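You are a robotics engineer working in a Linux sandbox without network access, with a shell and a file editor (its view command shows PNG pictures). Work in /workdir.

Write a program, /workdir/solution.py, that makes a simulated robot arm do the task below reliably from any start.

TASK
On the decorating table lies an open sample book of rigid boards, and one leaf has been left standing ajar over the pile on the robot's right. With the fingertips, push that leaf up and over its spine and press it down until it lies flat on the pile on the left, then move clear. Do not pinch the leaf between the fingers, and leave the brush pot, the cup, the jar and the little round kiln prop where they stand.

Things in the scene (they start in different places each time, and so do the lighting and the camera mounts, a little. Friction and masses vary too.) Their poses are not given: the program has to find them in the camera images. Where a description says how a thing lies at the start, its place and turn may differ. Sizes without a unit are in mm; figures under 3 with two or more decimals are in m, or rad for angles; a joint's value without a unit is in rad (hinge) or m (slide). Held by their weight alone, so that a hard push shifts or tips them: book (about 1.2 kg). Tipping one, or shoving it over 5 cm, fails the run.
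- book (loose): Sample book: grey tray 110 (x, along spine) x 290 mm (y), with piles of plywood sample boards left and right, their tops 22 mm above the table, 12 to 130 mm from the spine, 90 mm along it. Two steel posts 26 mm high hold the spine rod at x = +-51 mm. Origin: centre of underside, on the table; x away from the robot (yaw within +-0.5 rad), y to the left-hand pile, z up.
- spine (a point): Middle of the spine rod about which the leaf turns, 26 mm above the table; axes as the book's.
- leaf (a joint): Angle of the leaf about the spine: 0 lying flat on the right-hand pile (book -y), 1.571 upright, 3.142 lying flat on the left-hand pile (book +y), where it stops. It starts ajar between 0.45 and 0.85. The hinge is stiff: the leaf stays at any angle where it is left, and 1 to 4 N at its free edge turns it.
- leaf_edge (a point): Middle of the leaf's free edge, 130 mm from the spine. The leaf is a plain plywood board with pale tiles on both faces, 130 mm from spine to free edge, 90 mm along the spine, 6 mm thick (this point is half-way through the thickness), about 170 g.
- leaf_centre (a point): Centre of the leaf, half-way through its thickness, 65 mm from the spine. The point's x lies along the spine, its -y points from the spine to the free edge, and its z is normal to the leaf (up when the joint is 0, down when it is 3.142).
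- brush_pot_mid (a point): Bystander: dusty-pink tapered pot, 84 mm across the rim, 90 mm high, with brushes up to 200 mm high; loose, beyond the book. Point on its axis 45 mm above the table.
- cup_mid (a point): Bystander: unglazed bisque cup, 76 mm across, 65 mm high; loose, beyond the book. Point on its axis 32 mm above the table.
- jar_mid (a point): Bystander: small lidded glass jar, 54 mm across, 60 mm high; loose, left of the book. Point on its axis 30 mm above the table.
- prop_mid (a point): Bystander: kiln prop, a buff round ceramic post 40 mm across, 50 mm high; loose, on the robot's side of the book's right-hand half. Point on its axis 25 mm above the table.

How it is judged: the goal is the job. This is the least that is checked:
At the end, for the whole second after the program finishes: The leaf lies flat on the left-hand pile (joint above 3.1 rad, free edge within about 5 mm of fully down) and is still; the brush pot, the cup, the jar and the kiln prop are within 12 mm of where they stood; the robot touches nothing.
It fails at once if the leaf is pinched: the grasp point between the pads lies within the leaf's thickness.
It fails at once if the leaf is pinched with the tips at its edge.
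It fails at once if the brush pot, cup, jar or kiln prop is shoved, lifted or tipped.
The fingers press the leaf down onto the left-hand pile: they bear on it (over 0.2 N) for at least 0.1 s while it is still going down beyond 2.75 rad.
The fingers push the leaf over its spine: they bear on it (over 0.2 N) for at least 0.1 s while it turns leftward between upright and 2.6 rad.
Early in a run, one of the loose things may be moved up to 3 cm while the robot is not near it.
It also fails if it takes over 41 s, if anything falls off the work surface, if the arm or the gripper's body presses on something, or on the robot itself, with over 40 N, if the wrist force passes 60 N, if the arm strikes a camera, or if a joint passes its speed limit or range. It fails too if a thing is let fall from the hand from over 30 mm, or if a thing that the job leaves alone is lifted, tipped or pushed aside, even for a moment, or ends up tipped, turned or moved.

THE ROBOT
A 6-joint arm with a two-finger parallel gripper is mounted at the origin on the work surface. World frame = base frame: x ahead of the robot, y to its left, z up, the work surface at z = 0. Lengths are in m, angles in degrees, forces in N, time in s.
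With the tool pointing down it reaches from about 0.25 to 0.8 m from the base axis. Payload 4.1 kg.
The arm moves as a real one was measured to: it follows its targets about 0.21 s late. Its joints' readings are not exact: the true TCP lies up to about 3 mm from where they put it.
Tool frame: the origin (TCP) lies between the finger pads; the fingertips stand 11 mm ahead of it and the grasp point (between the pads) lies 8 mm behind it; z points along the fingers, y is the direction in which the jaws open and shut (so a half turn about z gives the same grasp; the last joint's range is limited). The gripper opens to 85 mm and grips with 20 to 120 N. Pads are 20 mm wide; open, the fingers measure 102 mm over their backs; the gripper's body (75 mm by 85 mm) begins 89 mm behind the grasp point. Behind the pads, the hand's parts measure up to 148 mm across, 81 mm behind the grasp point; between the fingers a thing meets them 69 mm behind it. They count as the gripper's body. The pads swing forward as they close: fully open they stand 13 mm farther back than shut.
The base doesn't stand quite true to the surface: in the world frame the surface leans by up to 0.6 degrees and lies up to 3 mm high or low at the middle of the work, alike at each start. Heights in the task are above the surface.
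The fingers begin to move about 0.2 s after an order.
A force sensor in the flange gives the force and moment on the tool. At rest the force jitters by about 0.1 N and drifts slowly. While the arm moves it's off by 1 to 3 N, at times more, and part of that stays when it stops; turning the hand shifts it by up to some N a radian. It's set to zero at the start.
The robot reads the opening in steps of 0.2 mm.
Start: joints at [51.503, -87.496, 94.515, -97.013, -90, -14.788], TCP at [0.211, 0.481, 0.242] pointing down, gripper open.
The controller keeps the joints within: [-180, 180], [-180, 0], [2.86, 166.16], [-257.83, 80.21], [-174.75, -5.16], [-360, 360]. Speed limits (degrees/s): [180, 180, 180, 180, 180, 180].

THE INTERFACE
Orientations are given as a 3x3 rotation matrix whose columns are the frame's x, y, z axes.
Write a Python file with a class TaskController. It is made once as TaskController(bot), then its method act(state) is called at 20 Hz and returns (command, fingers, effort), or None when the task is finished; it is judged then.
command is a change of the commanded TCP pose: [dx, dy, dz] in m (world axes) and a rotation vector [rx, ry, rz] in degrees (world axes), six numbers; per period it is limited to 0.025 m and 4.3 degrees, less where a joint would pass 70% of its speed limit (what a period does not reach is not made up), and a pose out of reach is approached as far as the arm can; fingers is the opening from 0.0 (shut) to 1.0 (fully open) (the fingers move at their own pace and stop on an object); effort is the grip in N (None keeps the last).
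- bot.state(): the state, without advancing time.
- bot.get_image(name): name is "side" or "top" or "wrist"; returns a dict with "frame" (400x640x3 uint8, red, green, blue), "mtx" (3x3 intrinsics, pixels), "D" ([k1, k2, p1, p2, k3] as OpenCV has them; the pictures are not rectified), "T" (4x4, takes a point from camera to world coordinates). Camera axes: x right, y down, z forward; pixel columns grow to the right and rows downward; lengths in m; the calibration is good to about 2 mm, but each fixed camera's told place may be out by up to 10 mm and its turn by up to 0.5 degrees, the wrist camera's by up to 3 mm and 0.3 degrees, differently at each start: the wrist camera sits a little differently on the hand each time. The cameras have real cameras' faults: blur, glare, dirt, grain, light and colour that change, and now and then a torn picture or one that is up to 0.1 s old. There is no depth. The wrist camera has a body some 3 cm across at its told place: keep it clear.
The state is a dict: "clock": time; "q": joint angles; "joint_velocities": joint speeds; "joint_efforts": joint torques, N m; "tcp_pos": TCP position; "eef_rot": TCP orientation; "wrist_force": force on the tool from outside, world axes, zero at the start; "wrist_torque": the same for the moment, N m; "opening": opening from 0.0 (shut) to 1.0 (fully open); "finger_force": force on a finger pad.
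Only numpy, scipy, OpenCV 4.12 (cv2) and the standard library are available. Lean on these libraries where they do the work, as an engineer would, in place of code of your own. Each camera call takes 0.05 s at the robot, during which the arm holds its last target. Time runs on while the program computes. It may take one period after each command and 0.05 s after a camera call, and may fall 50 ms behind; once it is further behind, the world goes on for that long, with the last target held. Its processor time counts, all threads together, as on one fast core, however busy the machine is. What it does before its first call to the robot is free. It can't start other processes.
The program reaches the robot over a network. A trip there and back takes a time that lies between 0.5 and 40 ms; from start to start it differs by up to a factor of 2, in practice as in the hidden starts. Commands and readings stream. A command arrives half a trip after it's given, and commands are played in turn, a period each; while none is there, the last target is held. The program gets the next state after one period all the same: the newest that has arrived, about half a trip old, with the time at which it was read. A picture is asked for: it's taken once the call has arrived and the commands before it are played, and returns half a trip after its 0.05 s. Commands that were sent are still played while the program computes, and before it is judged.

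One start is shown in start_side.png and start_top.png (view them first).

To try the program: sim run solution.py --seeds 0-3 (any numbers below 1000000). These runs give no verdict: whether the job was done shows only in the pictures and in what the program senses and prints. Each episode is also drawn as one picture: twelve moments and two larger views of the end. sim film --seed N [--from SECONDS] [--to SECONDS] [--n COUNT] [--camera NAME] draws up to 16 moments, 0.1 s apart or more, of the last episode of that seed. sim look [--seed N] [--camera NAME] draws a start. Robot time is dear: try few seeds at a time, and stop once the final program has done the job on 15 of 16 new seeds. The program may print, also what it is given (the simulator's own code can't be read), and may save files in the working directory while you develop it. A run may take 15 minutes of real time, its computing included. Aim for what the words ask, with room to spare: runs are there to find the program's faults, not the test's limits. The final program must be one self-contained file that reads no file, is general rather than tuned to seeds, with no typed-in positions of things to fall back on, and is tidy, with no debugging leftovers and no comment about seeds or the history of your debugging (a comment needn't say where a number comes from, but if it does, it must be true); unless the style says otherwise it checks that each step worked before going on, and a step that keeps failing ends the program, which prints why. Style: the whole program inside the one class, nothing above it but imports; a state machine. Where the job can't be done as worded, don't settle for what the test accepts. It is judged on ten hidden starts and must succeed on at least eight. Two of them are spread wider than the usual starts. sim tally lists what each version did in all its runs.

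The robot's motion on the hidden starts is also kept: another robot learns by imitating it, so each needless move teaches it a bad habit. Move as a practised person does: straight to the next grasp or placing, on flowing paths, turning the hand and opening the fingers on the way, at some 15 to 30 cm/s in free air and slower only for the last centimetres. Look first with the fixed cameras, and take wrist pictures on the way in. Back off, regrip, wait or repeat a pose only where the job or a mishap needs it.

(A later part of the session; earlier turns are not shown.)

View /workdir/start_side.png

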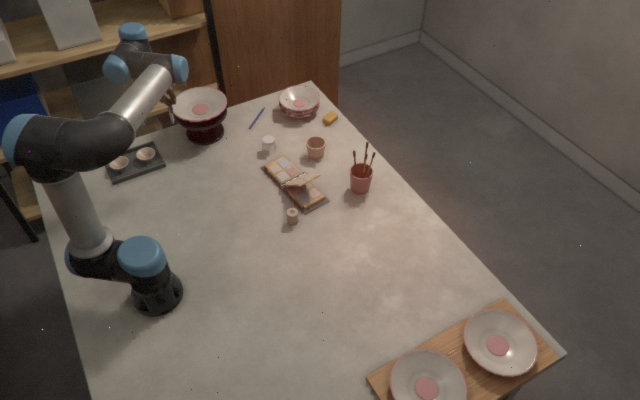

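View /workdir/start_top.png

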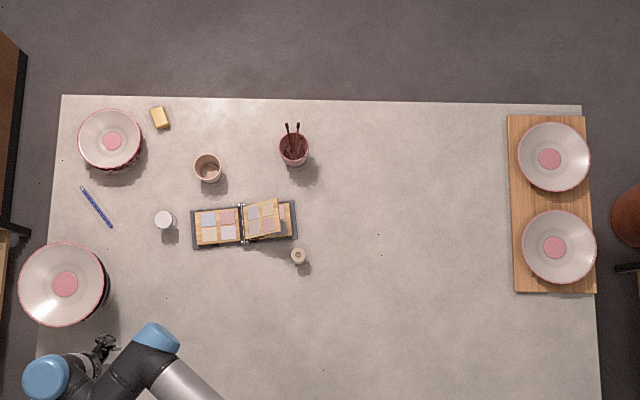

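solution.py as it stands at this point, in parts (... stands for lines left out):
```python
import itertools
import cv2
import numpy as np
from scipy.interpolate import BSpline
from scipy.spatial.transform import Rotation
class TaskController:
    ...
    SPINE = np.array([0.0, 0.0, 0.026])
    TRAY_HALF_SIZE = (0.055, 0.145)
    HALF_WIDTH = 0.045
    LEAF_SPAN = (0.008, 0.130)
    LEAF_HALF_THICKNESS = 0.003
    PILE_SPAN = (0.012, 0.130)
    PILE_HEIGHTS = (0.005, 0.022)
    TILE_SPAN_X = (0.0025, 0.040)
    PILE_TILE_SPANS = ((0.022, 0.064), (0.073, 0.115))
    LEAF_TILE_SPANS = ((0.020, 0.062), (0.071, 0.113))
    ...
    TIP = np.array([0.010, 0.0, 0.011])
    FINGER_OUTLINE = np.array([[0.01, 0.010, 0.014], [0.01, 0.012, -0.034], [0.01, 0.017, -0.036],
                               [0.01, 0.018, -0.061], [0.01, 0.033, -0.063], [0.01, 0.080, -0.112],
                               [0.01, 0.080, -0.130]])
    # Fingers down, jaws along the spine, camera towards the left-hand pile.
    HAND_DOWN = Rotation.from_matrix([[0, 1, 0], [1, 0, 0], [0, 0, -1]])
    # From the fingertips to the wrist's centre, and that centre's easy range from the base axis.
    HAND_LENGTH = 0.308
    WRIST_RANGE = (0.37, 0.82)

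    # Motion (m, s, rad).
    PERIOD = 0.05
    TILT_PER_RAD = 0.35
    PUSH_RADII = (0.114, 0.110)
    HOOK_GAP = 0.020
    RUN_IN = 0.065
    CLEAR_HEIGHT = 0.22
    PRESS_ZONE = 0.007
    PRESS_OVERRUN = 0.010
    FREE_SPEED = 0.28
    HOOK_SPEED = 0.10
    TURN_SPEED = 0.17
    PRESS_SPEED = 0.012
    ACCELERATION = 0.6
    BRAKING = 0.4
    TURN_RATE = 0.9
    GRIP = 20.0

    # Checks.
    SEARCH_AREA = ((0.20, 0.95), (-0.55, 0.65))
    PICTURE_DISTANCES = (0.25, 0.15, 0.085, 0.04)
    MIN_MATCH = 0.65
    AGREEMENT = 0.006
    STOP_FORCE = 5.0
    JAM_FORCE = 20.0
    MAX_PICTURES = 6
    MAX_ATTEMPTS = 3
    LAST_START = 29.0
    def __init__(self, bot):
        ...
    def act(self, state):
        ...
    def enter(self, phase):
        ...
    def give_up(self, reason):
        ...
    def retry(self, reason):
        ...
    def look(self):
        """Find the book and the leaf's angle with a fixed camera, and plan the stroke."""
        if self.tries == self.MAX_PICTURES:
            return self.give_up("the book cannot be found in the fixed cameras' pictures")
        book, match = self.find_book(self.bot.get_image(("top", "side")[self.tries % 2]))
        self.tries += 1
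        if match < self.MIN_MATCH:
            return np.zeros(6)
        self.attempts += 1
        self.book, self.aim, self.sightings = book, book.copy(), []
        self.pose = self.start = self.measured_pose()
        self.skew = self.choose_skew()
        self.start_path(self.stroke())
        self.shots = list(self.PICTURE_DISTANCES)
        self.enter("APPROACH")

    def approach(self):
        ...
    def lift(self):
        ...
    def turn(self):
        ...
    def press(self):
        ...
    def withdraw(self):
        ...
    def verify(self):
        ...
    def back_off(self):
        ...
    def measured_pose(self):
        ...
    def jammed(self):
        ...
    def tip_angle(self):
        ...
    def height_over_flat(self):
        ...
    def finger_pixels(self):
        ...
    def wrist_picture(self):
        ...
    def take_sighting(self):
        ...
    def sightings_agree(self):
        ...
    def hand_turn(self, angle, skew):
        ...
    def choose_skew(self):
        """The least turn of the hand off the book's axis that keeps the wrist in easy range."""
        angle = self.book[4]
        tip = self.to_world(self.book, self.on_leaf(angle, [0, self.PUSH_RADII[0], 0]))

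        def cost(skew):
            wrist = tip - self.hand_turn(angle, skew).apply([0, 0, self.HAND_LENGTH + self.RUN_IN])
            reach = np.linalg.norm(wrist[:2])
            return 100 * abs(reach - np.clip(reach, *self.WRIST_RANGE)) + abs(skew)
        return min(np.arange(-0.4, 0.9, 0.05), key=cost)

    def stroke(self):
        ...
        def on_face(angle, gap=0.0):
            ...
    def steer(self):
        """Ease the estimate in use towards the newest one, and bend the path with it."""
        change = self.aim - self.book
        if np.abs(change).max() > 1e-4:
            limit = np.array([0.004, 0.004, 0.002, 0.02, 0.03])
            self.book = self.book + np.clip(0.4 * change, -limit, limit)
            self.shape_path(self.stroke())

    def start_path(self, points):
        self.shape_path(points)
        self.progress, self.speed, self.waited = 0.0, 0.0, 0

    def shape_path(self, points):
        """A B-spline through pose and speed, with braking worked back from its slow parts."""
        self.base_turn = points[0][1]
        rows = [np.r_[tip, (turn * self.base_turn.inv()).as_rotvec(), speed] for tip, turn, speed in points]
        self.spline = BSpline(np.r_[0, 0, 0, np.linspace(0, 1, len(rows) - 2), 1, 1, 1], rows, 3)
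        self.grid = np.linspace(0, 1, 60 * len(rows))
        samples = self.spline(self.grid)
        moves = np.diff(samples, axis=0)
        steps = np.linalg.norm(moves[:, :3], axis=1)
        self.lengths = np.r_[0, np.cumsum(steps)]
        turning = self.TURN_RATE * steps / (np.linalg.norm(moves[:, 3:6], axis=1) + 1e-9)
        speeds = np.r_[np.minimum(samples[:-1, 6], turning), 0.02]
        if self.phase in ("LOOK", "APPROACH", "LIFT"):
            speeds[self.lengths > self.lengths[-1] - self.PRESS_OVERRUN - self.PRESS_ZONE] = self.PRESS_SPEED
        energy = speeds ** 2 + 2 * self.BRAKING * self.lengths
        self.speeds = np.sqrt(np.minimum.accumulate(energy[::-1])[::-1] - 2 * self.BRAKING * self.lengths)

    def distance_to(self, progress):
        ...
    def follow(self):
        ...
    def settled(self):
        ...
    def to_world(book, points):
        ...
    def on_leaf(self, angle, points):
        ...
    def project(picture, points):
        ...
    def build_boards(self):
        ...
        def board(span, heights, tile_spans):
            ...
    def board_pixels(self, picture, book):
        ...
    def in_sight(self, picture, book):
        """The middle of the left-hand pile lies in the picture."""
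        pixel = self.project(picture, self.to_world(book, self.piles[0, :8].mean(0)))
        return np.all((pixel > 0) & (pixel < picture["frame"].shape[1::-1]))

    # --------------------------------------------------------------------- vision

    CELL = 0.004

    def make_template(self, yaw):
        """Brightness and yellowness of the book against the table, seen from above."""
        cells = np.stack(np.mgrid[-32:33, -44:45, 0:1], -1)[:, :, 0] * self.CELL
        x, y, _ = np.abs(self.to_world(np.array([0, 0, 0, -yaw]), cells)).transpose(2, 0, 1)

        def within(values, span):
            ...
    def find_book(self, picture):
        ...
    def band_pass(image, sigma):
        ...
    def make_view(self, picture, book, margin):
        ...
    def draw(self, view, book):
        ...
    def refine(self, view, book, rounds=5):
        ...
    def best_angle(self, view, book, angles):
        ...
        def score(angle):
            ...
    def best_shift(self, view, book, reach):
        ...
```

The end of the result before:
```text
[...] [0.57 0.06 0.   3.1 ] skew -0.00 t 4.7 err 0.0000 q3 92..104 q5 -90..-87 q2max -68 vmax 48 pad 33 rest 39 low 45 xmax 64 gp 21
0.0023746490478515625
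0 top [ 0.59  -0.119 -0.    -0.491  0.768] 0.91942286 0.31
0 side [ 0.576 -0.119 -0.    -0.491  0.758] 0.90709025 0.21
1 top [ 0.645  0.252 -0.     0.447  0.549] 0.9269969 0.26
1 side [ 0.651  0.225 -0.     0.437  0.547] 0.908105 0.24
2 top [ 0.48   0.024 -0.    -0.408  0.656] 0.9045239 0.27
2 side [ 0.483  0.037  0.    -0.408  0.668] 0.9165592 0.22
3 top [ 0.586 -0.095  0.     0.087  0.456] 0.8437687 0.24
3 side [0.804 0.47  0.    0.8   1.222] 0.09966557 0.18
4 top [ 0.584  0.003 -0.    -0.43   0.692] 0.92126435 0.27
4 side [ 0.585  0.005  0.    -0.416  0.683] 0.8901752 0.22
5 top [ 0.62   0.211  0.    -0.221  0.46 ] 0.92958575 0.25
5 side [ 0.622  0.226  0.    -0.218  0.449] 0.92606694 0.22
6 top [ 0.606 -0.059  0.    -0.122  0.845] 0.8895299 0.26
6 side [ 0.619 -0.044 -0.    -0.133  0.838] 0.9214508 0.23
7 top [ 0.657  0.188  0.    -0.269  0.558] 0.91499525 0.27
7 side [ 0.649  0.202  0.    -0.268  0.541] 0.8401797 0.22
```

```bash
cd /workdir; python3 - <<'E'
s=open('solution.py').read()
s=s.replace("WRIST_RANGE = (0.37, 0.82)","WRIST_RANGE = (0.27, 0.82)").replace("np.arange(-0.4, 0.9, 0.05)","np.arange(-0.15, 0.9, 0.05)")
s=s.replace('''    def start_path(self, points):
        self.shape_path(points)
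''','''    def start_path(self, points, creep=0.0):
        """Begin a path from rest; its last stretch, of length creep, is taken at pressing speed."""
        self.creep = creep
        self.shape_path(points)
''')
s=s.replace('''        if self.phase in ("LOOK", "APPROACH", "LIFT"):
            speeds[self.lengths > self.lengths[-1] - self.PRESS_OVERRUN - self.PRESS_ZONE] = self.PRESS_SPEED
''','''        speeds[self.lengths > self.lengths[-1] - self.creep] = self.PRESS_SPEED
''')
s=s.replace("self.start_path(self.stroke())","self.start_path(self.stroke(), creep=self.PRESS_ZONE + self.PRESS_OVERRUN)")
s=s.replace("    CELL = 0.004\n\n","").replace("    PICTURE_DIST","    CELL = 0.004\n    PICTURE_DIST",1)
open('solution.py','w').write(s)
E
cat > dbg_tail.py <<'E'

import pickle,hashlib
np.set_printoptions(precision=4,suppress=True,linewidth=150)
Base=TaskController
class TaskController(Base):
    def __init__(s,bot):
        s.log=[];s.fits=[];s.state={'clock':0};super().__init__(bot)
    def enter(s,p):
        print('%.2f'%s.state['clock'],p,end='; ' );super().enter(p)
    def refine(s,v,b,rounds=5):
        r=super().refine(v,b,rounds)
        if rounds==5: print('\n  fit %.2f'%s.state['clock'],r[0],'%.2f'%r[1],end=' ');s.fits.append((v,r[0]))
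        return r
    def best_angle(s,v,b,a):
        r=super().best_angle(v,b,a)
        if s.phase=='LIFT': print('lift seen %.2f tip %.2f'%(r[4],s.tip_angle()),end='; ');s.fits.append((v,r))
        return r
    def act(s,st):
        r=super().act(st)
        if hasattr(s,'book'): s.log.append((st['clock'],s.phase,s.measured_pose()[0],s.pose[0],st['wrist_force'],s.height_over_flat(),s.tip_angle()))
        if r is None:
            P=[l for l in s.log if l[1]=='PRESS']
            if P: print('\n  skew %.2f stop height %.1f mm, hinge %.1f'%(s.skew,P[-1][5]*1e3,s.hinge_force))
            pickle.dump((s.log,s.fits),open('/workdir/data/r_%.3f_%.3f.pkl'%tuple(s.fits[0][1][:2]),'wb'))
        return r
E
cat solution.py dbg_tail.py > dbg.py; sim run dbg.py --seeds 2-3
```

```text
seed 2: ran (9.01 s, 0.1 s of it while the program computed)
  peaks (forces smoothed over 0.04 s; joint_speed as a share of its limit): {'wrist_N': 22.86, 'joint_speed': 0.47}
  printed:
    0.00 LOOK; 
      fit 0.00 [ 0.48    0.0235 -0.     -0.4075  0.656 ] 0.90 0.00 APPROACH; 
      fit 2.04 [ 0.4716  0.0211  0.0018 -0.4197  0.7352] 0.93 
      fit 2.47 [ 0.4738  0.0217 -0.0004 -0.4101  0.6493] 0.94 
      fit 2.79 [ 0.4733  0.0214  0.0001 -0.4073  0.6618] 0.89 
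      fit 3.07 [ 0.4722  0.0206  0.0013 -0.413   0.6825] 0.87 3.29 LIFT; lift seen 1.11 tip 1.07; 4.59 TURN; 6.17 PRESS; 6.37 WITHDRAW; 7.62 VERIFY; 
      fit 7.62 [ 0.4774  0.0359  0.003  -0.4027  3.1301] 0.94 The leaf lies flat on the left-hand pile.
    7.62 DONE; 
      skew 0.00 stop height 5.4 mm, hinge 1.3
seed 3: ran (20.61 s, 0.18 s of it while the program computed)
  peaks (forces smoothed over 0.04 s; joint_speed as a share of its limit): {'wrist_N': 18.77, 'joint_speed': 0.39}
  printed:
    0.00 LOOK; 
      fit 0.00 [ 0.5855 -0.0949  0.      0.0866  0.4511] 0.85 0.00 APPROACH; 
      fit 2.80 [ 0.5884 -0.083   0.0014  0.0848  0.4511] 0.93 
      fit 3.23 [ 0.5881 -0.082   0.0005  0.0899  0.4484] 0.92 
      fit 3.56 [ 0.5872 -0.083   0.0017  0.0901  0.4427] 0.86 
      fit 3.83 [ 0.5864 -0.0834  0.0017  0.0823  0.4787] 0.88 4.07 LIFT; lift seen 0.92 tip 0.86; 5.42 TURN; 7.14 PRESS; 7.54 WITHDRAW; 8.79 VERIFY; 
      fit 8.79 [ 0.5862 -0.0947  0.0007  0.0817  3.1028] 0.61 
      fit 8.93 [ 0.5868 -0.0947  0.0009  0.0882  3.1102] 0.60 
      fit 9.05 [ 0.5858 -0.0945 -0.0004  0.0781  3.0691] 0.60 
      fit 9.18 [ 0.5861 -0.0941  0.0001  0.0805  3.0754] 0.61 
      fit 9.31 [ 0.5868 -0.0945  0.0008  0.0876  3.106 ] 0.62 
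      fit 9.43 [ 0.5867 -0.0941  0.0004  0.0876  3.0815] 0.61 VERIFY failed: the leaf is not seen lying on the left-hand pile.
    9.43 BACK_OFF; 13.47 LOOK; 
      fit 13.47 [ 0.5813 -0.054   0.      0.088   3.1076] 0.86 13.47 APPROACH; 
      fit 15.11 [ 0.5903 -0.0417 -0.0002  0.1477  3.1451] 0.62 
      fit 15.58 [ 0.5844 -0.0442  0.0004  0.0803  3.1967] 0.95 
      fit 15.92 [ 0.5845 -0.0436  0.0006  0.084   3.202 ] 0.94 
      fit 16.14 [ 0.5827 -0.0423  0.0019  0.0883  3.1542] 0.94 16.38 LIFT; 17.12 TURN; 17.68 PRESS; 17.98 WITHDRAW; 19.23 VERIFY; 
      fit 19.23 [ 0.583  -0.0418  0.0043  0.0906  3.1351] 0.93 The leaf lies flat on the left-hand pile.
    19.23 DONE; 
      skew 0.00 stop height 4.0 mm, hinge 0.1
seed 2 drawn, picture: /workdir/pics/film_13_2.png
seed 3 drawn, picture: /workdir/pics/film_13_3.png
2 run
```

View /workdir/pics/film_13_2.png

```bash
cd /workdir; cat > lg.py <<'E'
import pickle,sys,numpy as np
from scipy.spatial.transform import Rotation as Ro
np.set_printoptions(precision=1,suppress=True,linewidth=150)
log,fits=pickle.load(open(sys.argv[1],'rb'));b=fits[3][1];R=Ro.from_euler('z',-b[3])
for t,ph,m,c,F,h,a in log:
    if float(sys.argv[2])<t<float(sys.argv[3]):
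        p=R.apply(m-b[:3]);print('%.2f'%t,ph,p*1e3,R.apply(c-b[:3])*1e3,'r %.0f a %.2f'%(1e3*np.hypot(p[1],p[2]-.026),a),R.apply(F))
E
ls data; python3 lg.py data/r_0.586_-0.095.pkl 4 8 || python3 lg.py data/r_0.585_-0.095.pkl 4 8; python3 lg.py data/r_0.480*.pkl 5.9 6.8; sim film --seed 3 --from 4 --to 8.5 --n 16 --camera wrist
```

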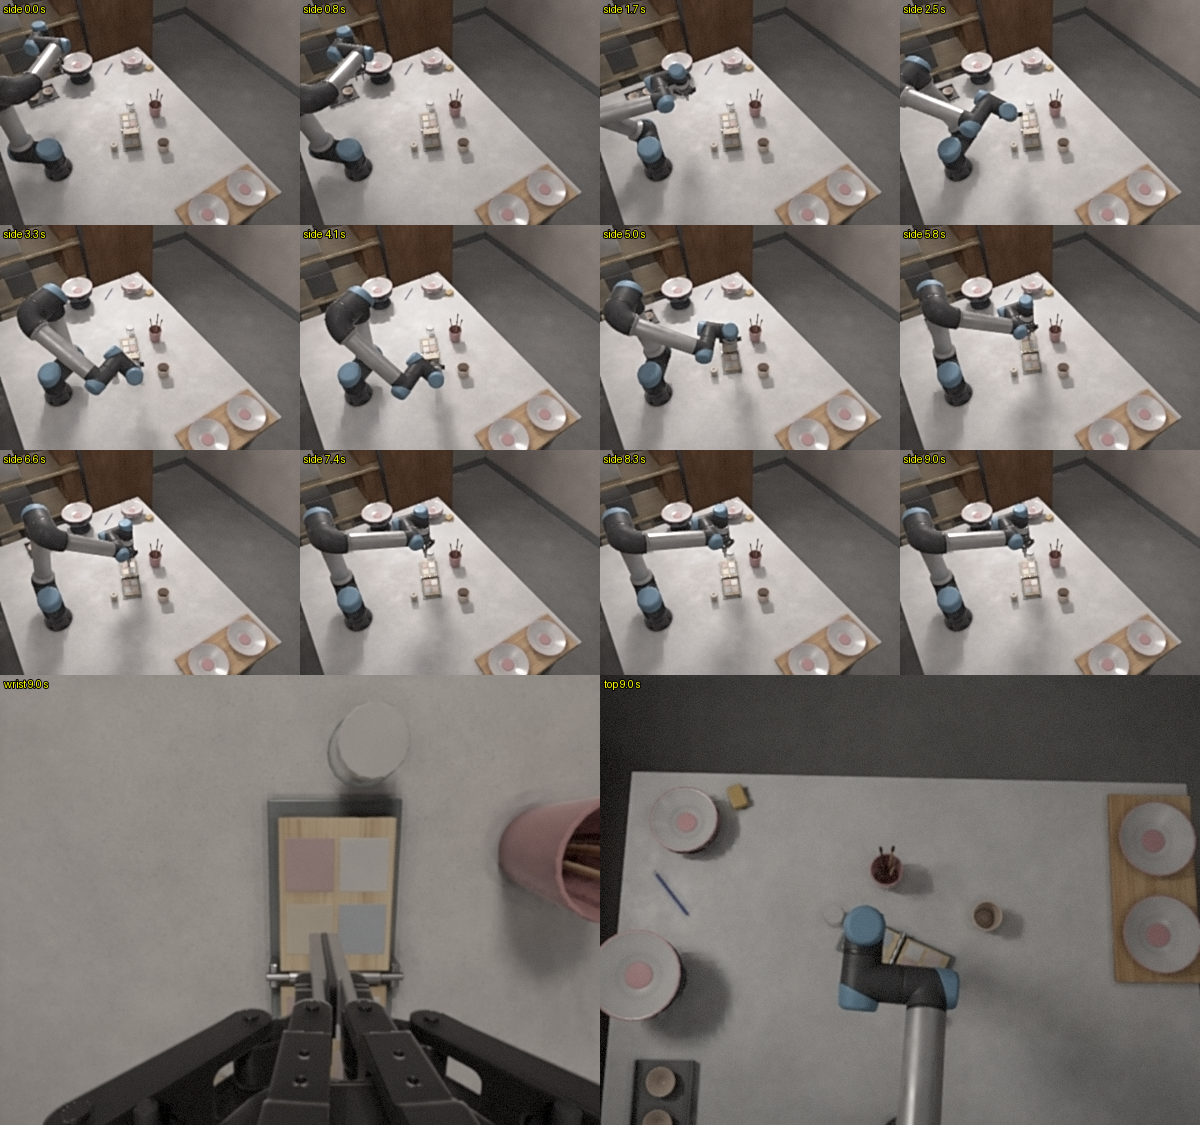

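```text
keep.pkl
r_0.480_0.024.pkl
r_0.585_-0.095.pkl
s0.pkl
s1.pkl
s2.pkl
s3.pkl
s4.pkl
s5.pkl
s6.pkl
s7.pkl
w0.pkl
w1.pkl
w2.pkl
4.02 APPROACH [  -5.2 -149.7  155.4] [   0.1 -161.   118.9] r 198 a 0.71 [ 0.4 -1.1  0.2]
4.07 LIFT [  -3.8 -153.1  150.5] [   0.1 -159.5  110.6] r 197 a 0.68 [-0.4 -1.   1.4]
4.12 LIFT [  -2.6 -155.8  144.6] [   0.  -157.4  102.9] r 196 a 0.65 [-0.  -1.1  1.2]
4.17 LIFT [  -1.6 -157.7  137.7] [   0.  -154.8   95.8] r 193 a 0.62 [ 0.2 -0.4  0.7]
4.22 LIFT [  -1.  -158.7  130.1] [   0.  -151.7   89.5] r 190 a 0.58 [ 0.9 -1.   0.8]
4.27 LIFT [  -0.5 -158.8  122.4] [   0.  -148.1   83.8] r 186 a 0.55 [ 0.7 -0.7  0.1]
4.32 LIFT [  -0.3 -158.1  114.7] [   0.  -144.1   78.9] r 181 a 0.51 [-0.3 -0.9  0.3]
4.37 LIFT [  -0.1 -156.7  107.3] [   0.  -139.8   74.8] r 177 a 0.48 [-0.6 -1.6  0.9]
4.42 LIFT [   0.  -154.6  100.3] [   0.  -135.4   71.2] r 172 a 0.45 [-0.5 -0.2  0.5]
4.47 LIFT [   0.1 -151.9   93.9] [   0. -131.   68.] r 166 a 0.42 [-0.4 -0.6  0.8]
4.52 LIFT [   0.1 -148.8   88.1] [   0.  -126.7   64.9] r 161 a 0.40 [-0.9 -0.3 -0.1]
4.57 LIFT [   0.2 -145.2   83. ] [   0.  -122.4   62.1] r 156 a 0.37 [-0.6 -0.2  0.5]
4.62 LIFT [   0.2 -141.3   78.4] [   0.  -117.9   59.9] r 151 a 0.36 [-0.4 -0.5  0.1]
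4.67 LIFT [   0.2 -137.2   74.3] [   0. -113.   60.] r 145 a 0.34 [-0.3 -0.6  0.2]
4.72 LIFT [   0.2 -133.1   70.6] [   0.  -109.3   63.2] r 140 a 0.32 [-0.6 -0.1  0.2]
4.77 LIFT [   0.2 -128.8   67.4] [   0.  -106.5   67.5] r 135 a 0.31 [-1.3 -0.5 -0.2]
4.82 LIFT [   0.2 -124.4   64.9] [   0.  -104.    72.3] r 130 a 0.30 [-0.9  0.2 -0.2]
4.87 LIFT [   0.1 -120.    63.8] [   0.  -101.3   77.5] r 126 a 0.31 [-0.6  0.2 -0.8]
4.92 LIFT [   0.1 -115.9   64.1] [  0.  -98.   83.3] r 122 a 0.32 [-0.8 -0.7 -1.4]
4.97 LIFT [   0.1 -112.3   65.8] [  0.  -93.8  89.7] r 119 a 0.34 [-1.  -0.5 -1.3]
5.02 LIFT [   0.1 -109.1   68.6] [  0.  -88.7  96.4] r 117 a 0.37 [-0.  -1.  -1.3]
5.07 LIFT [   0.1 -105.9   72.3] [  0.  -83.1 102.8] r 116 a 0.41 [ 0.8 -1.8 -0.5]
5.12 LIFT [   0.1 -102.8   76.8] [  0.1 -77.1 108.7] r 115 a 0.46 [ 0.3 -4.2 -2.5]
5.17 LIFT [  0.1 -99.1  82. ] [  0.1 -70.6 114.2] r 114 a 0.51 [-0.2 -3.2 -3.2]
5.22 LIFT [  0.1 -95.   87.6] [  0.1 -63.7 119.1] r 113 a 0.58 [-0.8 -3.9 -2.5]
5.27 LIFT [  0.2 -90.2  93.6] [  0.1 -56.4 123.6] r 113 a 0.64 [ 0.1 -3.3 -2.8]
5.32 LIFT [  0.3 -84.9  99.5] [  0.1 -48.8 127.4] r 112 a 0.71 [ 0.2 -3.9 -1.1]
5.37 LIFT [  0.3 -79.2 105.2] [  0.1 -41.  130.7] r 112 a 0.79 [ 0.5 -2.9 -1.4]
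5.42 TURN [  0.3 -73.  110.6] [  0.1 -32.9 133.4] r 112 a 0.86 [-0.4 -2.5 -1.6]
5.54 TURN [  0.4 -56.2 122.1] [  0.1 -24.7 135.5] r 111 a 1.04 [ 0.4 -0.8 -3.1]
5.59 TURN [  0.4 -50.9 125.3] [  0.1 -16.3 136.9] r 112 a 1.10 [ 0.5 -2.1 -2.2]
5.64 TURN [  0.4 -46.  127.7] [  0.1  -7.9 137.7] r 112 a 1.15 [ 0.2 -4.1 -0.9]
5.69 TURN [  0.3 -40.5 129.9] [  0.1   0.6 137.9] r 111 a 1.20 [-0.6 -3.4 -0.1]
5.74 TURN [  0.3 -34.1 131.9] [  0.1   9.1 137.4] r 111 a 1.26 [-0.8 -3.   0.3]
5.79 TURN [  0.3 -26.9 133.7] [  0.1  17.5 136.3] r 111 a 1.33 [-0.4 -3.7 -0.1]
5.84 TURN [  0.4 -19.3 135.1] [  0.1  25.8 134.5] r 111 a 1.40 [-1.7 -4.3  1.5]
5.89 TURN [  0.4 -11.4 136. ] [  0.1  34.  132.1] r 111 a 1.47 [-1.2 -2.1  2.1]
5.94 TURN [  0.5  -3.3 136.3] [  0.1  42.  129.1] r 110 a 1.54 [ 0.1 -2.6  1.8]
5.99 TURN [  0.5   5.  136. ] [  0.1  49.6 125.5] r 110 a 1.62 [-1.4 -2.5  1.9]
6.04 TURN [  0.5  13.3 135.1] [  0.1  57.  121.3] r 110 a 1.69 [-1.1 -3.7  2.9]
6.09 TURN [  0.5  21.5 133.6] [  0.1  64.1 116.6] r 110 a 1.77 [-0.8 -3.1  2.3]
6.14 TURN [  0.5  29.5 131.5] [  0.1  70.8 111.3] r 110 a 1.84 [-0.7 -3.8  2.4]
6.19 TURN [  0.5  37.5 128.8] [  0.1  77.  105.6] r 109 a 1.92 [-0.2 -3.3  2.9]
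6.24 TURN [  0.5  45.1 125.5] [ 0.1 82.8 99.4] r 109 a 2.00 [-1.5 -2.   3.5]
6.29 TURN [  0.5  52.6 121.6] [ 0.1 88.1 92.7] r 109 a 2.07 [-0.6 -1.9  2.9]
6.34 TURN [  0.5  59.7 117.2] [ 0.1 92.9 85.7] r 109 a 2.15 [-0.9 -1.9  2.2]
6.39 TURN [  0.5  66.4 112.2] [ 0.1 97.1 78.3] r 109 a 2.23 [-0.4 -1.2  2.4]
6.44 TURN [  0.5  72.8 106.7] [  0.1 100.7  70.6] r 109 a 2.30 [-0.5 -1.3  2.7]
6.49 TURN [  0.5  78.7 100.8] [  0.1 103.6  63.1] r 109 a 2.38 [-0.8 -1.4  3.1]
6.54 TURN [ 0.5 84.2 94.4] [  0.1 105.6  56.4] r 108 a 2.46 [-0.9 -0.7  3. ]
6.59 TURN [ 0.4 89.1 87.7] [  0.1 107.   50.6] r 108 a 2.54 [ 0.  -0.1  4.4]
6.64 TURN [ 0.4 93.5 80.6] [  0.1 107.9  45.7] r 108 a 2.61 [-0.4  1.   3.3]
6.69 TURN [ 0.4 97.3 73.6] [  0.1 108.5  41.8] r 108 a 2.69 [-0.6  1.7  2.4]
6.74 TURN [  0.4 100.5  66.8] [  0.1 108.9  38.8] r 108 a 2.76 [-0.2  1.1  2.6]
6.79 TURN [  0.3 103.   60.5] [  0.1 109.1  36.9] r 109 a 2.82 [-0.3  1.5  1.4]
6.84 TURN [  0.3 104.9  54.8] [  0.1 109.1  35.9] r 109 a 2.87 [-0.9  1.7  1. ]
6.89 TURN [  0.2 106.4  49.9] [  0.1 109.2  35.3] r 109 a 2.92 [-0.1  1.4  0.9]
6.94 TURN [  0.2 107.4  45.8] [  0.1 109.2  34.7] r 109 a 2.96 [-0.7  1.7  1.5]
6.99 TURN [  0.2 108.2  42.6] [  0.1 109.3  34.1] r 109 a 2.99 [0.4 1.2 1.2]
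7.04 TURN [  0.2 108.6  40.2] [  0.1 109.3  33.5] r 110 a 3.01 [-0.5  0.6  1.5]
7.09 TURN [  0.2 108.9  38.4] [  0.1 109.4  32.9] r 110 a 3.03 [0.1 1.1 1.9]
7.14 PRESS [  0.2 109.1  37.1] [  0.1 109.4  32.3] r 110 a 3.04 [-0.2  1.5  0.9]
7.19 PRESS [  0.2 109.3  36. ] [  0.1 109.4  31.7] r 110 a 3.05 [-0.4  1.4  1.5]
7.24 PRESS [  0.2 109.4  35.1] [  0.1 109.5  31.1] r 110 a 3.06 [0.4 1.4 1.4]
7.29 PRESS [  0.2 109.5  34.3] [  0.1 109.5  30.5] r 110 a 3.07 [-0.9  1.2  1.4]
7.34 PRESS [  0.2 109.5  33.6] [  0.1 109.5  29.9] r 110 a 3.07 [-0.6  1.4  1.8]
7.39 PRESS [  0.2 109.6  32.9] [  0.1 109.6  29.3] r 110 a 3.08 [-0.9  1.6  1.6]
7.44 PRESS [  0.2 109.6  32.2] [  0.1 109.6  28.7] r 110 a 3.08 [-1.   1.8  1.4]
7.49 PRESS [  0.2 109.6  31.6] [  0.1 109.6  28.1] r 110 a 3.09 [-0.9  1.4  2. ]
7.54 WITHDRAW [  0.2 109.7  31.1] [  0.2 109.7  33.6] r 110 a 3.10 [-2.8  2.5 10.6]
7.59 WITHDRAW [  0.5 109.6  30.9] [  0.2 109.7  36.6] r 110 a 3.10 [-5.2  2.  16.9]
7.64 WITHDRAW [  0.7 109.5  30.8] [  0.2 109.6  41.1] r 110 a 3.10 [-5.8  2.  18.9]
7.69 WITHDRAW [  0.6 109.6  31.2] [  0.2 109.6  47.1] r 110 a 3.09 [-0.7  0.3  2.4]
7.74 WITHDRAW [  0.2 109.6  32. ] [ -0.  109.4  54.6] r 110 a 3.09 [-0.7 -0.4 -1.3]
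7.79 WITHDRAW [  0.1 109.6  34. ] [ -0.4 109.   63.5] r 110 a 3.07 [-1.  -0.2 -1.5]
7.84 WITHDRAW [  0.1 109.6  37.2] [ -1.2 108.2  74. ] r 110 a 3.04 [-1.  -0.6 -1.5]
7.89 WITHDRAW [  0.  109.6  41.6] [ -2.6 106.9  85.8] r 111 a 3.00 [-1.  -0.3 -1.1]
7.94 WITHDRAW [ -0.  109.4  47.3] [ -4.3 105.2  96.8] r 111 a 2.95 [-0.8  0.4 -1.2]
7.99 WITHDRAW [ -0.3 109.1  54.2] [ -6.3 103.3 106.7] r 113 a 2.89 [-1.6  0.4 -1.6]
5.92 TURN [  0.2 105.8  51.2] [  0.3 109.2  35.5] r 109 a 2.91 [-0.7 -1.4  1. ]
5.97 TURN [  0.2 106.9  46.8] [  0.3 109.3  34.9] r 109 a 2.95 [-0.8 -0.8  0.8]
6.02 TURN [  0.2 107.7  43.4] [  0.3 109.3  34.3] r 109 a 2.98 [-0.3 -0.8  0.4]
6.07 TURN [  0.2 108.2  40.7] [  0.3 109.4  33.8] r 109 a 3.01 [-0.6 -1.1  1.2]
6.12 TURN [  0.2 108.6  38.8] [  0.3 109.4  33.2] r 109 a 3.02 [-0.3 -1.   0.9]
6.17 PRESS [  0.2 108.8  37.4] [  0.3 109.4  32.6] r 109 a 3.04 [ 0.  -1.   1.3]
6.22 PRESS [  0.3 109.   36.2] [  0.3 109.5  32. ] r 109 a 3.05 [ 0.4 -1.2  1.2]
6.27 PRESS [  0.3 109.1  35.2] [  0.3 109.5  31.4] r 110 a 3.06 [ 0.7 -1.8  1.3]
6.32 PRESS [  0.3 109.2  34.4] [  0.3 109.5  30.8] r 110 a 3.06 [ 0.5 -1.6  1.3]
6.37 WITHDRAW [  0.4 109.2  33.8] [  0.4 109.2  36.3] r 110 a 3.07 [-3.2 -3.7 13.1]
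6.42 WITHDRAW [  0.7 109.4  33.6] [  0.4 109.2  39.3] r 110 a 3.07 [-5.1 -4.8 20.9]
6.47 WITHDRAW [  1.  109.5  33.5] [  0.3 109.2  43.8] r 110 a 3.07 [-5.9 -5.  23.8]
6.52 WITHDRAW [  0.8 109.4  33.8] [  0.3 109.2  49.8] r 110 a 3.07 [-0.7 -2.3  5.3]
6.57 WITHDRAW [  0.4 109.4  34.7] [  0.1 109.   57.3] r 110 a 3.06 [ 0.1 -0.3 -1. ]
6.62 WITHDRAW [  0.3 109.3  36.7] [ -0.3 108.6  66.2] r 110 a 3.04 [-0.1 -0.9 -1.3]
6.67 WITHDRAW [  0.2 109.2  39.9] [ -1.1 107.8  76.7] r 110 a 3.01 [-0.1 -0.9 -1.6]
6.72 WITHDRAW [  0.2 109.2  44.3] [ -2.5 106.5  88.5] r 111 a 2.98 [ 1.   0.7 -2.4]
6.77 WITHDRAW [  0.1 109.   50. ] [ -4.3 104.8  99.3] r 112 a 2.93 [ 1.3  0.7 -1.6]
picture: /workdir/pics/part_0_3.png
Traceback (most recent call last):
  File "/workdir/lg.py", line 4, in <module>
    log,fits=pickle.load(open(sys.argv[1],'rb'));b=fits[3][1];R=Ro.from_euler('z',-b[3])
                         ~~~~^^^^^^^^^^^^^^^^^^
FileNotFoundError: [Errno 2] No such file or directory: 'data/r_0.586_-0.095.pkl'
```

View /workdir/pics/part_0_3.png

```bash
cd /workdir; python3 lg.py data/r_0.480*.pkl 3.8 5.95; sim film --seed 3 --from 5.3 --to 7.2 --n 16 --camera side
```

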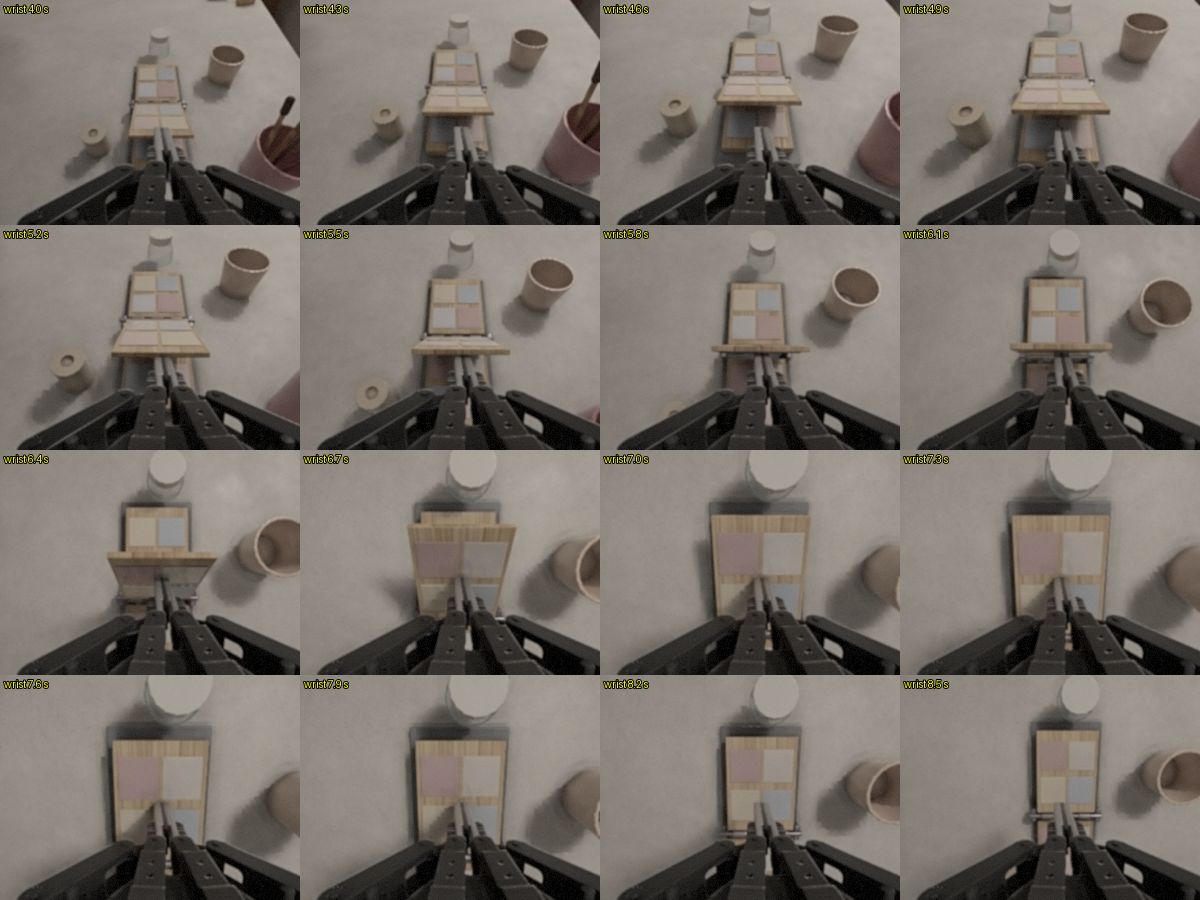

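```text
3.84 LIFT [  -0.2 -126.8   98.8] [  -0.3 -103.5   82.7] r 146 a 0.52 [-0.5 -0.7  0.8]
3.89 LIFT [  -0.1 -122.8   94.9] [ -0.3 -99.1  85.1] r 141 a 0.51 [ 0.1 -0.6  0.2]
3.94 LIFT [  -0.1 -118.7   91.4] [ -0.3 -95.5  88.6] r 136 a 0.50 [ 0.7 -0.1 -0. ]
3.99 LIFT [  -0.2 -114.5   88.6] [ -0.3 -92.1  92.7] r 130 a 0.50 [ 0.5 -0.4 -0.8]
4.04 LIFT [  -0.2 -110.1   87. ] [ -0.2 -88.3  97.2] r 126 a 0.51 [ 1.5 -1.  -1.1]
4.09 LIFT [  -0.3 -105.8   86.8] [ -0.2 -83.8 102.2] r 122 a 0.52 [ 0.9 -1.1 -0.7]
4.14 LIFT [  -0.3 -101.8   87.9] [ -0.2 -78.3 107.7] r 119 a 0.55 [-0.3 -1.6 -0.9]
4.19 LIFT [ -0.2 -97.9  90.1] [ -0.2 -72.  113.2] r 117 a 0.58 [-0.5 -0.9 -0.5]
4.24 LIFT [ -0.2 -94.   93.1] [ -0.2 -65.2 118.2] r 115 a 0.62 [ 0.2 -1.4 -1.2]
4.29 LIFT [ -0.1 -89.7  96.8] [ -0.2 -58.  122.8] r 114 a 0.67 [ 0.3 -0.7 -1.5]
4.34 LIFT [ -0.  -85.1 101. ] [ -0.1 -50.5 126.8] r 113 a 0.72 [ 0.8 -2.8 -2.6]
4.39 LIFT [  0.  -79.8 105.6] [ -0.1 -42.7 130.2] r 113 a 0.78 [-0.4 -4.3 -2.7]
4.44 LIFT [  0.1 -74.  110.2] [ -0.1 -34.7 133. ] r 112 a 0.85 [ 0.2 -3.4 -2.3]
4.49 LIFT [  0.1 -67.6 114.8] [ -0.1 -26.5 135.2] r 112 a 0.92 [-1.3 -3.  -1.5]
4.54 LIFT [  0.1 -60.8 119. ] [ -0.1 -18.1 136.8] r 111 a 0.99 [-0.3 -4.3 -1.1]
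4.59 TURN [  0.1 -53.7 122.9] [ -0.   -9.7 137.7] r 111 a 1.07 [ 0.2 -3.8 -1.2]
4.72 TURN [  0.1 -35.1 130.5] [ -0.   -1.2 138. ] r 110 a 1.25 [ 1.4 -1.6 -0.5]
4.77 TURN [ -0.1 -29.3 132.5] [  0.    7.3 137.7] r 110 a 1.30 [ 0.7 -2.1 -2.2]
4.82 TURN [ -0.  -23.9 134. ] [  0.   15.8 136.7] r 111 a 1.35 [ 0.  -3.4  1.5]
4.87 TURN [  0.1 -17.9 135.2] [  0.1  24.1 135. ] r 111 a 1.41 [ 0.2 -4.5  1.6]
4.92 TURN [  0.1 -11.2 135.9] [  0.1  32.3 132.8] r 110 a 1.47 [ 0.1 -5.   1.4]
4.97 TURN [  0.1  -3.9 136.1] [  0.1  40.3 129.9] r 110 a 1.54 [-0.5 -4.7  1.9]
5.02 TURN [  0.1   3.7 135.8] [  0.1  48.  126.4] r 110 a 1.60 [-0.6 -3.5  1.4]
5.07 TURN [  0.1  11.6 135. ] [  0.2  55.5 122.4] r 110 a 1.68 [-0.1 -3.6  1.9]
5.12 TURN [  0.1  19.5 133.6] [  0.2  62.6 117.7] r 109 a 1.75 [ 0.1 -3.9  1.8]
5.17 TURN [  0.1  27.5 131.7] [  0.2  69.4 112.6] r 109 a 1.83 [-0.2 -3.2  2. ]
5.22 TURN [  0.1  35.3 129.2] [  0.2  75.7 106.9] r 109 a 1.90 [ 0.1 -2.9  1.7]
5.27 TURN [  0.1  43.  126.1] [  0.2  81.6 100.8] r 109 a 1.98 [ 0.4 -1.8  2.9]
5.32 TURN [  0.2  50.5 122.4] [ 0.2 87.1 94.3] r 109 a 2.05 [ 0.2 -1.2  1.7]
5.37 TURN [  0.2  57.6 118.2] [ 0.3 91.9 87.3] r 109 a 2.13 [-0.8 -0.6  2.1]
5.42 TURN [  0.2  64.5 113.4] [ 0.3 96.3 80. ] r 109 a 2.21 [-1.5 -0.6  3. ]
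5.47 TURN [  0.3  70.9 108.1] [  0.3 100.   72.4] r 109 a 2.28 [-0.1 -1.5  2.6]
5.52 TURN [  0.3  77.  102.4] [  0.3 103.1  64.8] r 108 a 2.36 [-1.4 -1.1  3.1]
5.57 TURN [ 0.3 82.6 96.2] [  0.3 105.3  57.9] r 108 a 2.44 [-1.1  0.2  2.8]
5.62 TURN [ 0.3 87.7 89.6] [  0.3 106.8  51.9] r 108 a 2.51 [-0.3 -0.3  2.9]
5.67 TURN [ 0.4 92.3 82.6] [  0.3 107.8  46.8] r 108 a 2.59 [ 0.4 -0.2  1.4]
5.72 TURN [ 0.3 96.3 75.6] [  0.3 108.5  42.7] r 108 a 2.67 [0.7 0.1 2.5]
5.77 TURN [ 0.3 99.6 68.7] [  0.3 108.9  39.5] r 108 a 2.74 [ 0.4 -0.2  2.8]
5.82 TURN [  0.3 102.2  62.2] [  0.3 109.1  37.3] r 108 a 2.80 [-0.2  0.4  0.9]
5.87 TURN [  0.2 104.3  56.4] [  0.3 109.2  36.1] r 109 a 2.86 [-0.3 -1.7  1.1]
5.92 TURN [  0.2 105.8  51.2] [  0.3 109.2  35.5] r 109 a 2.91 [-0.7 -1.4  1. ]
picture: /workdir/pics/part_1_3.png
```

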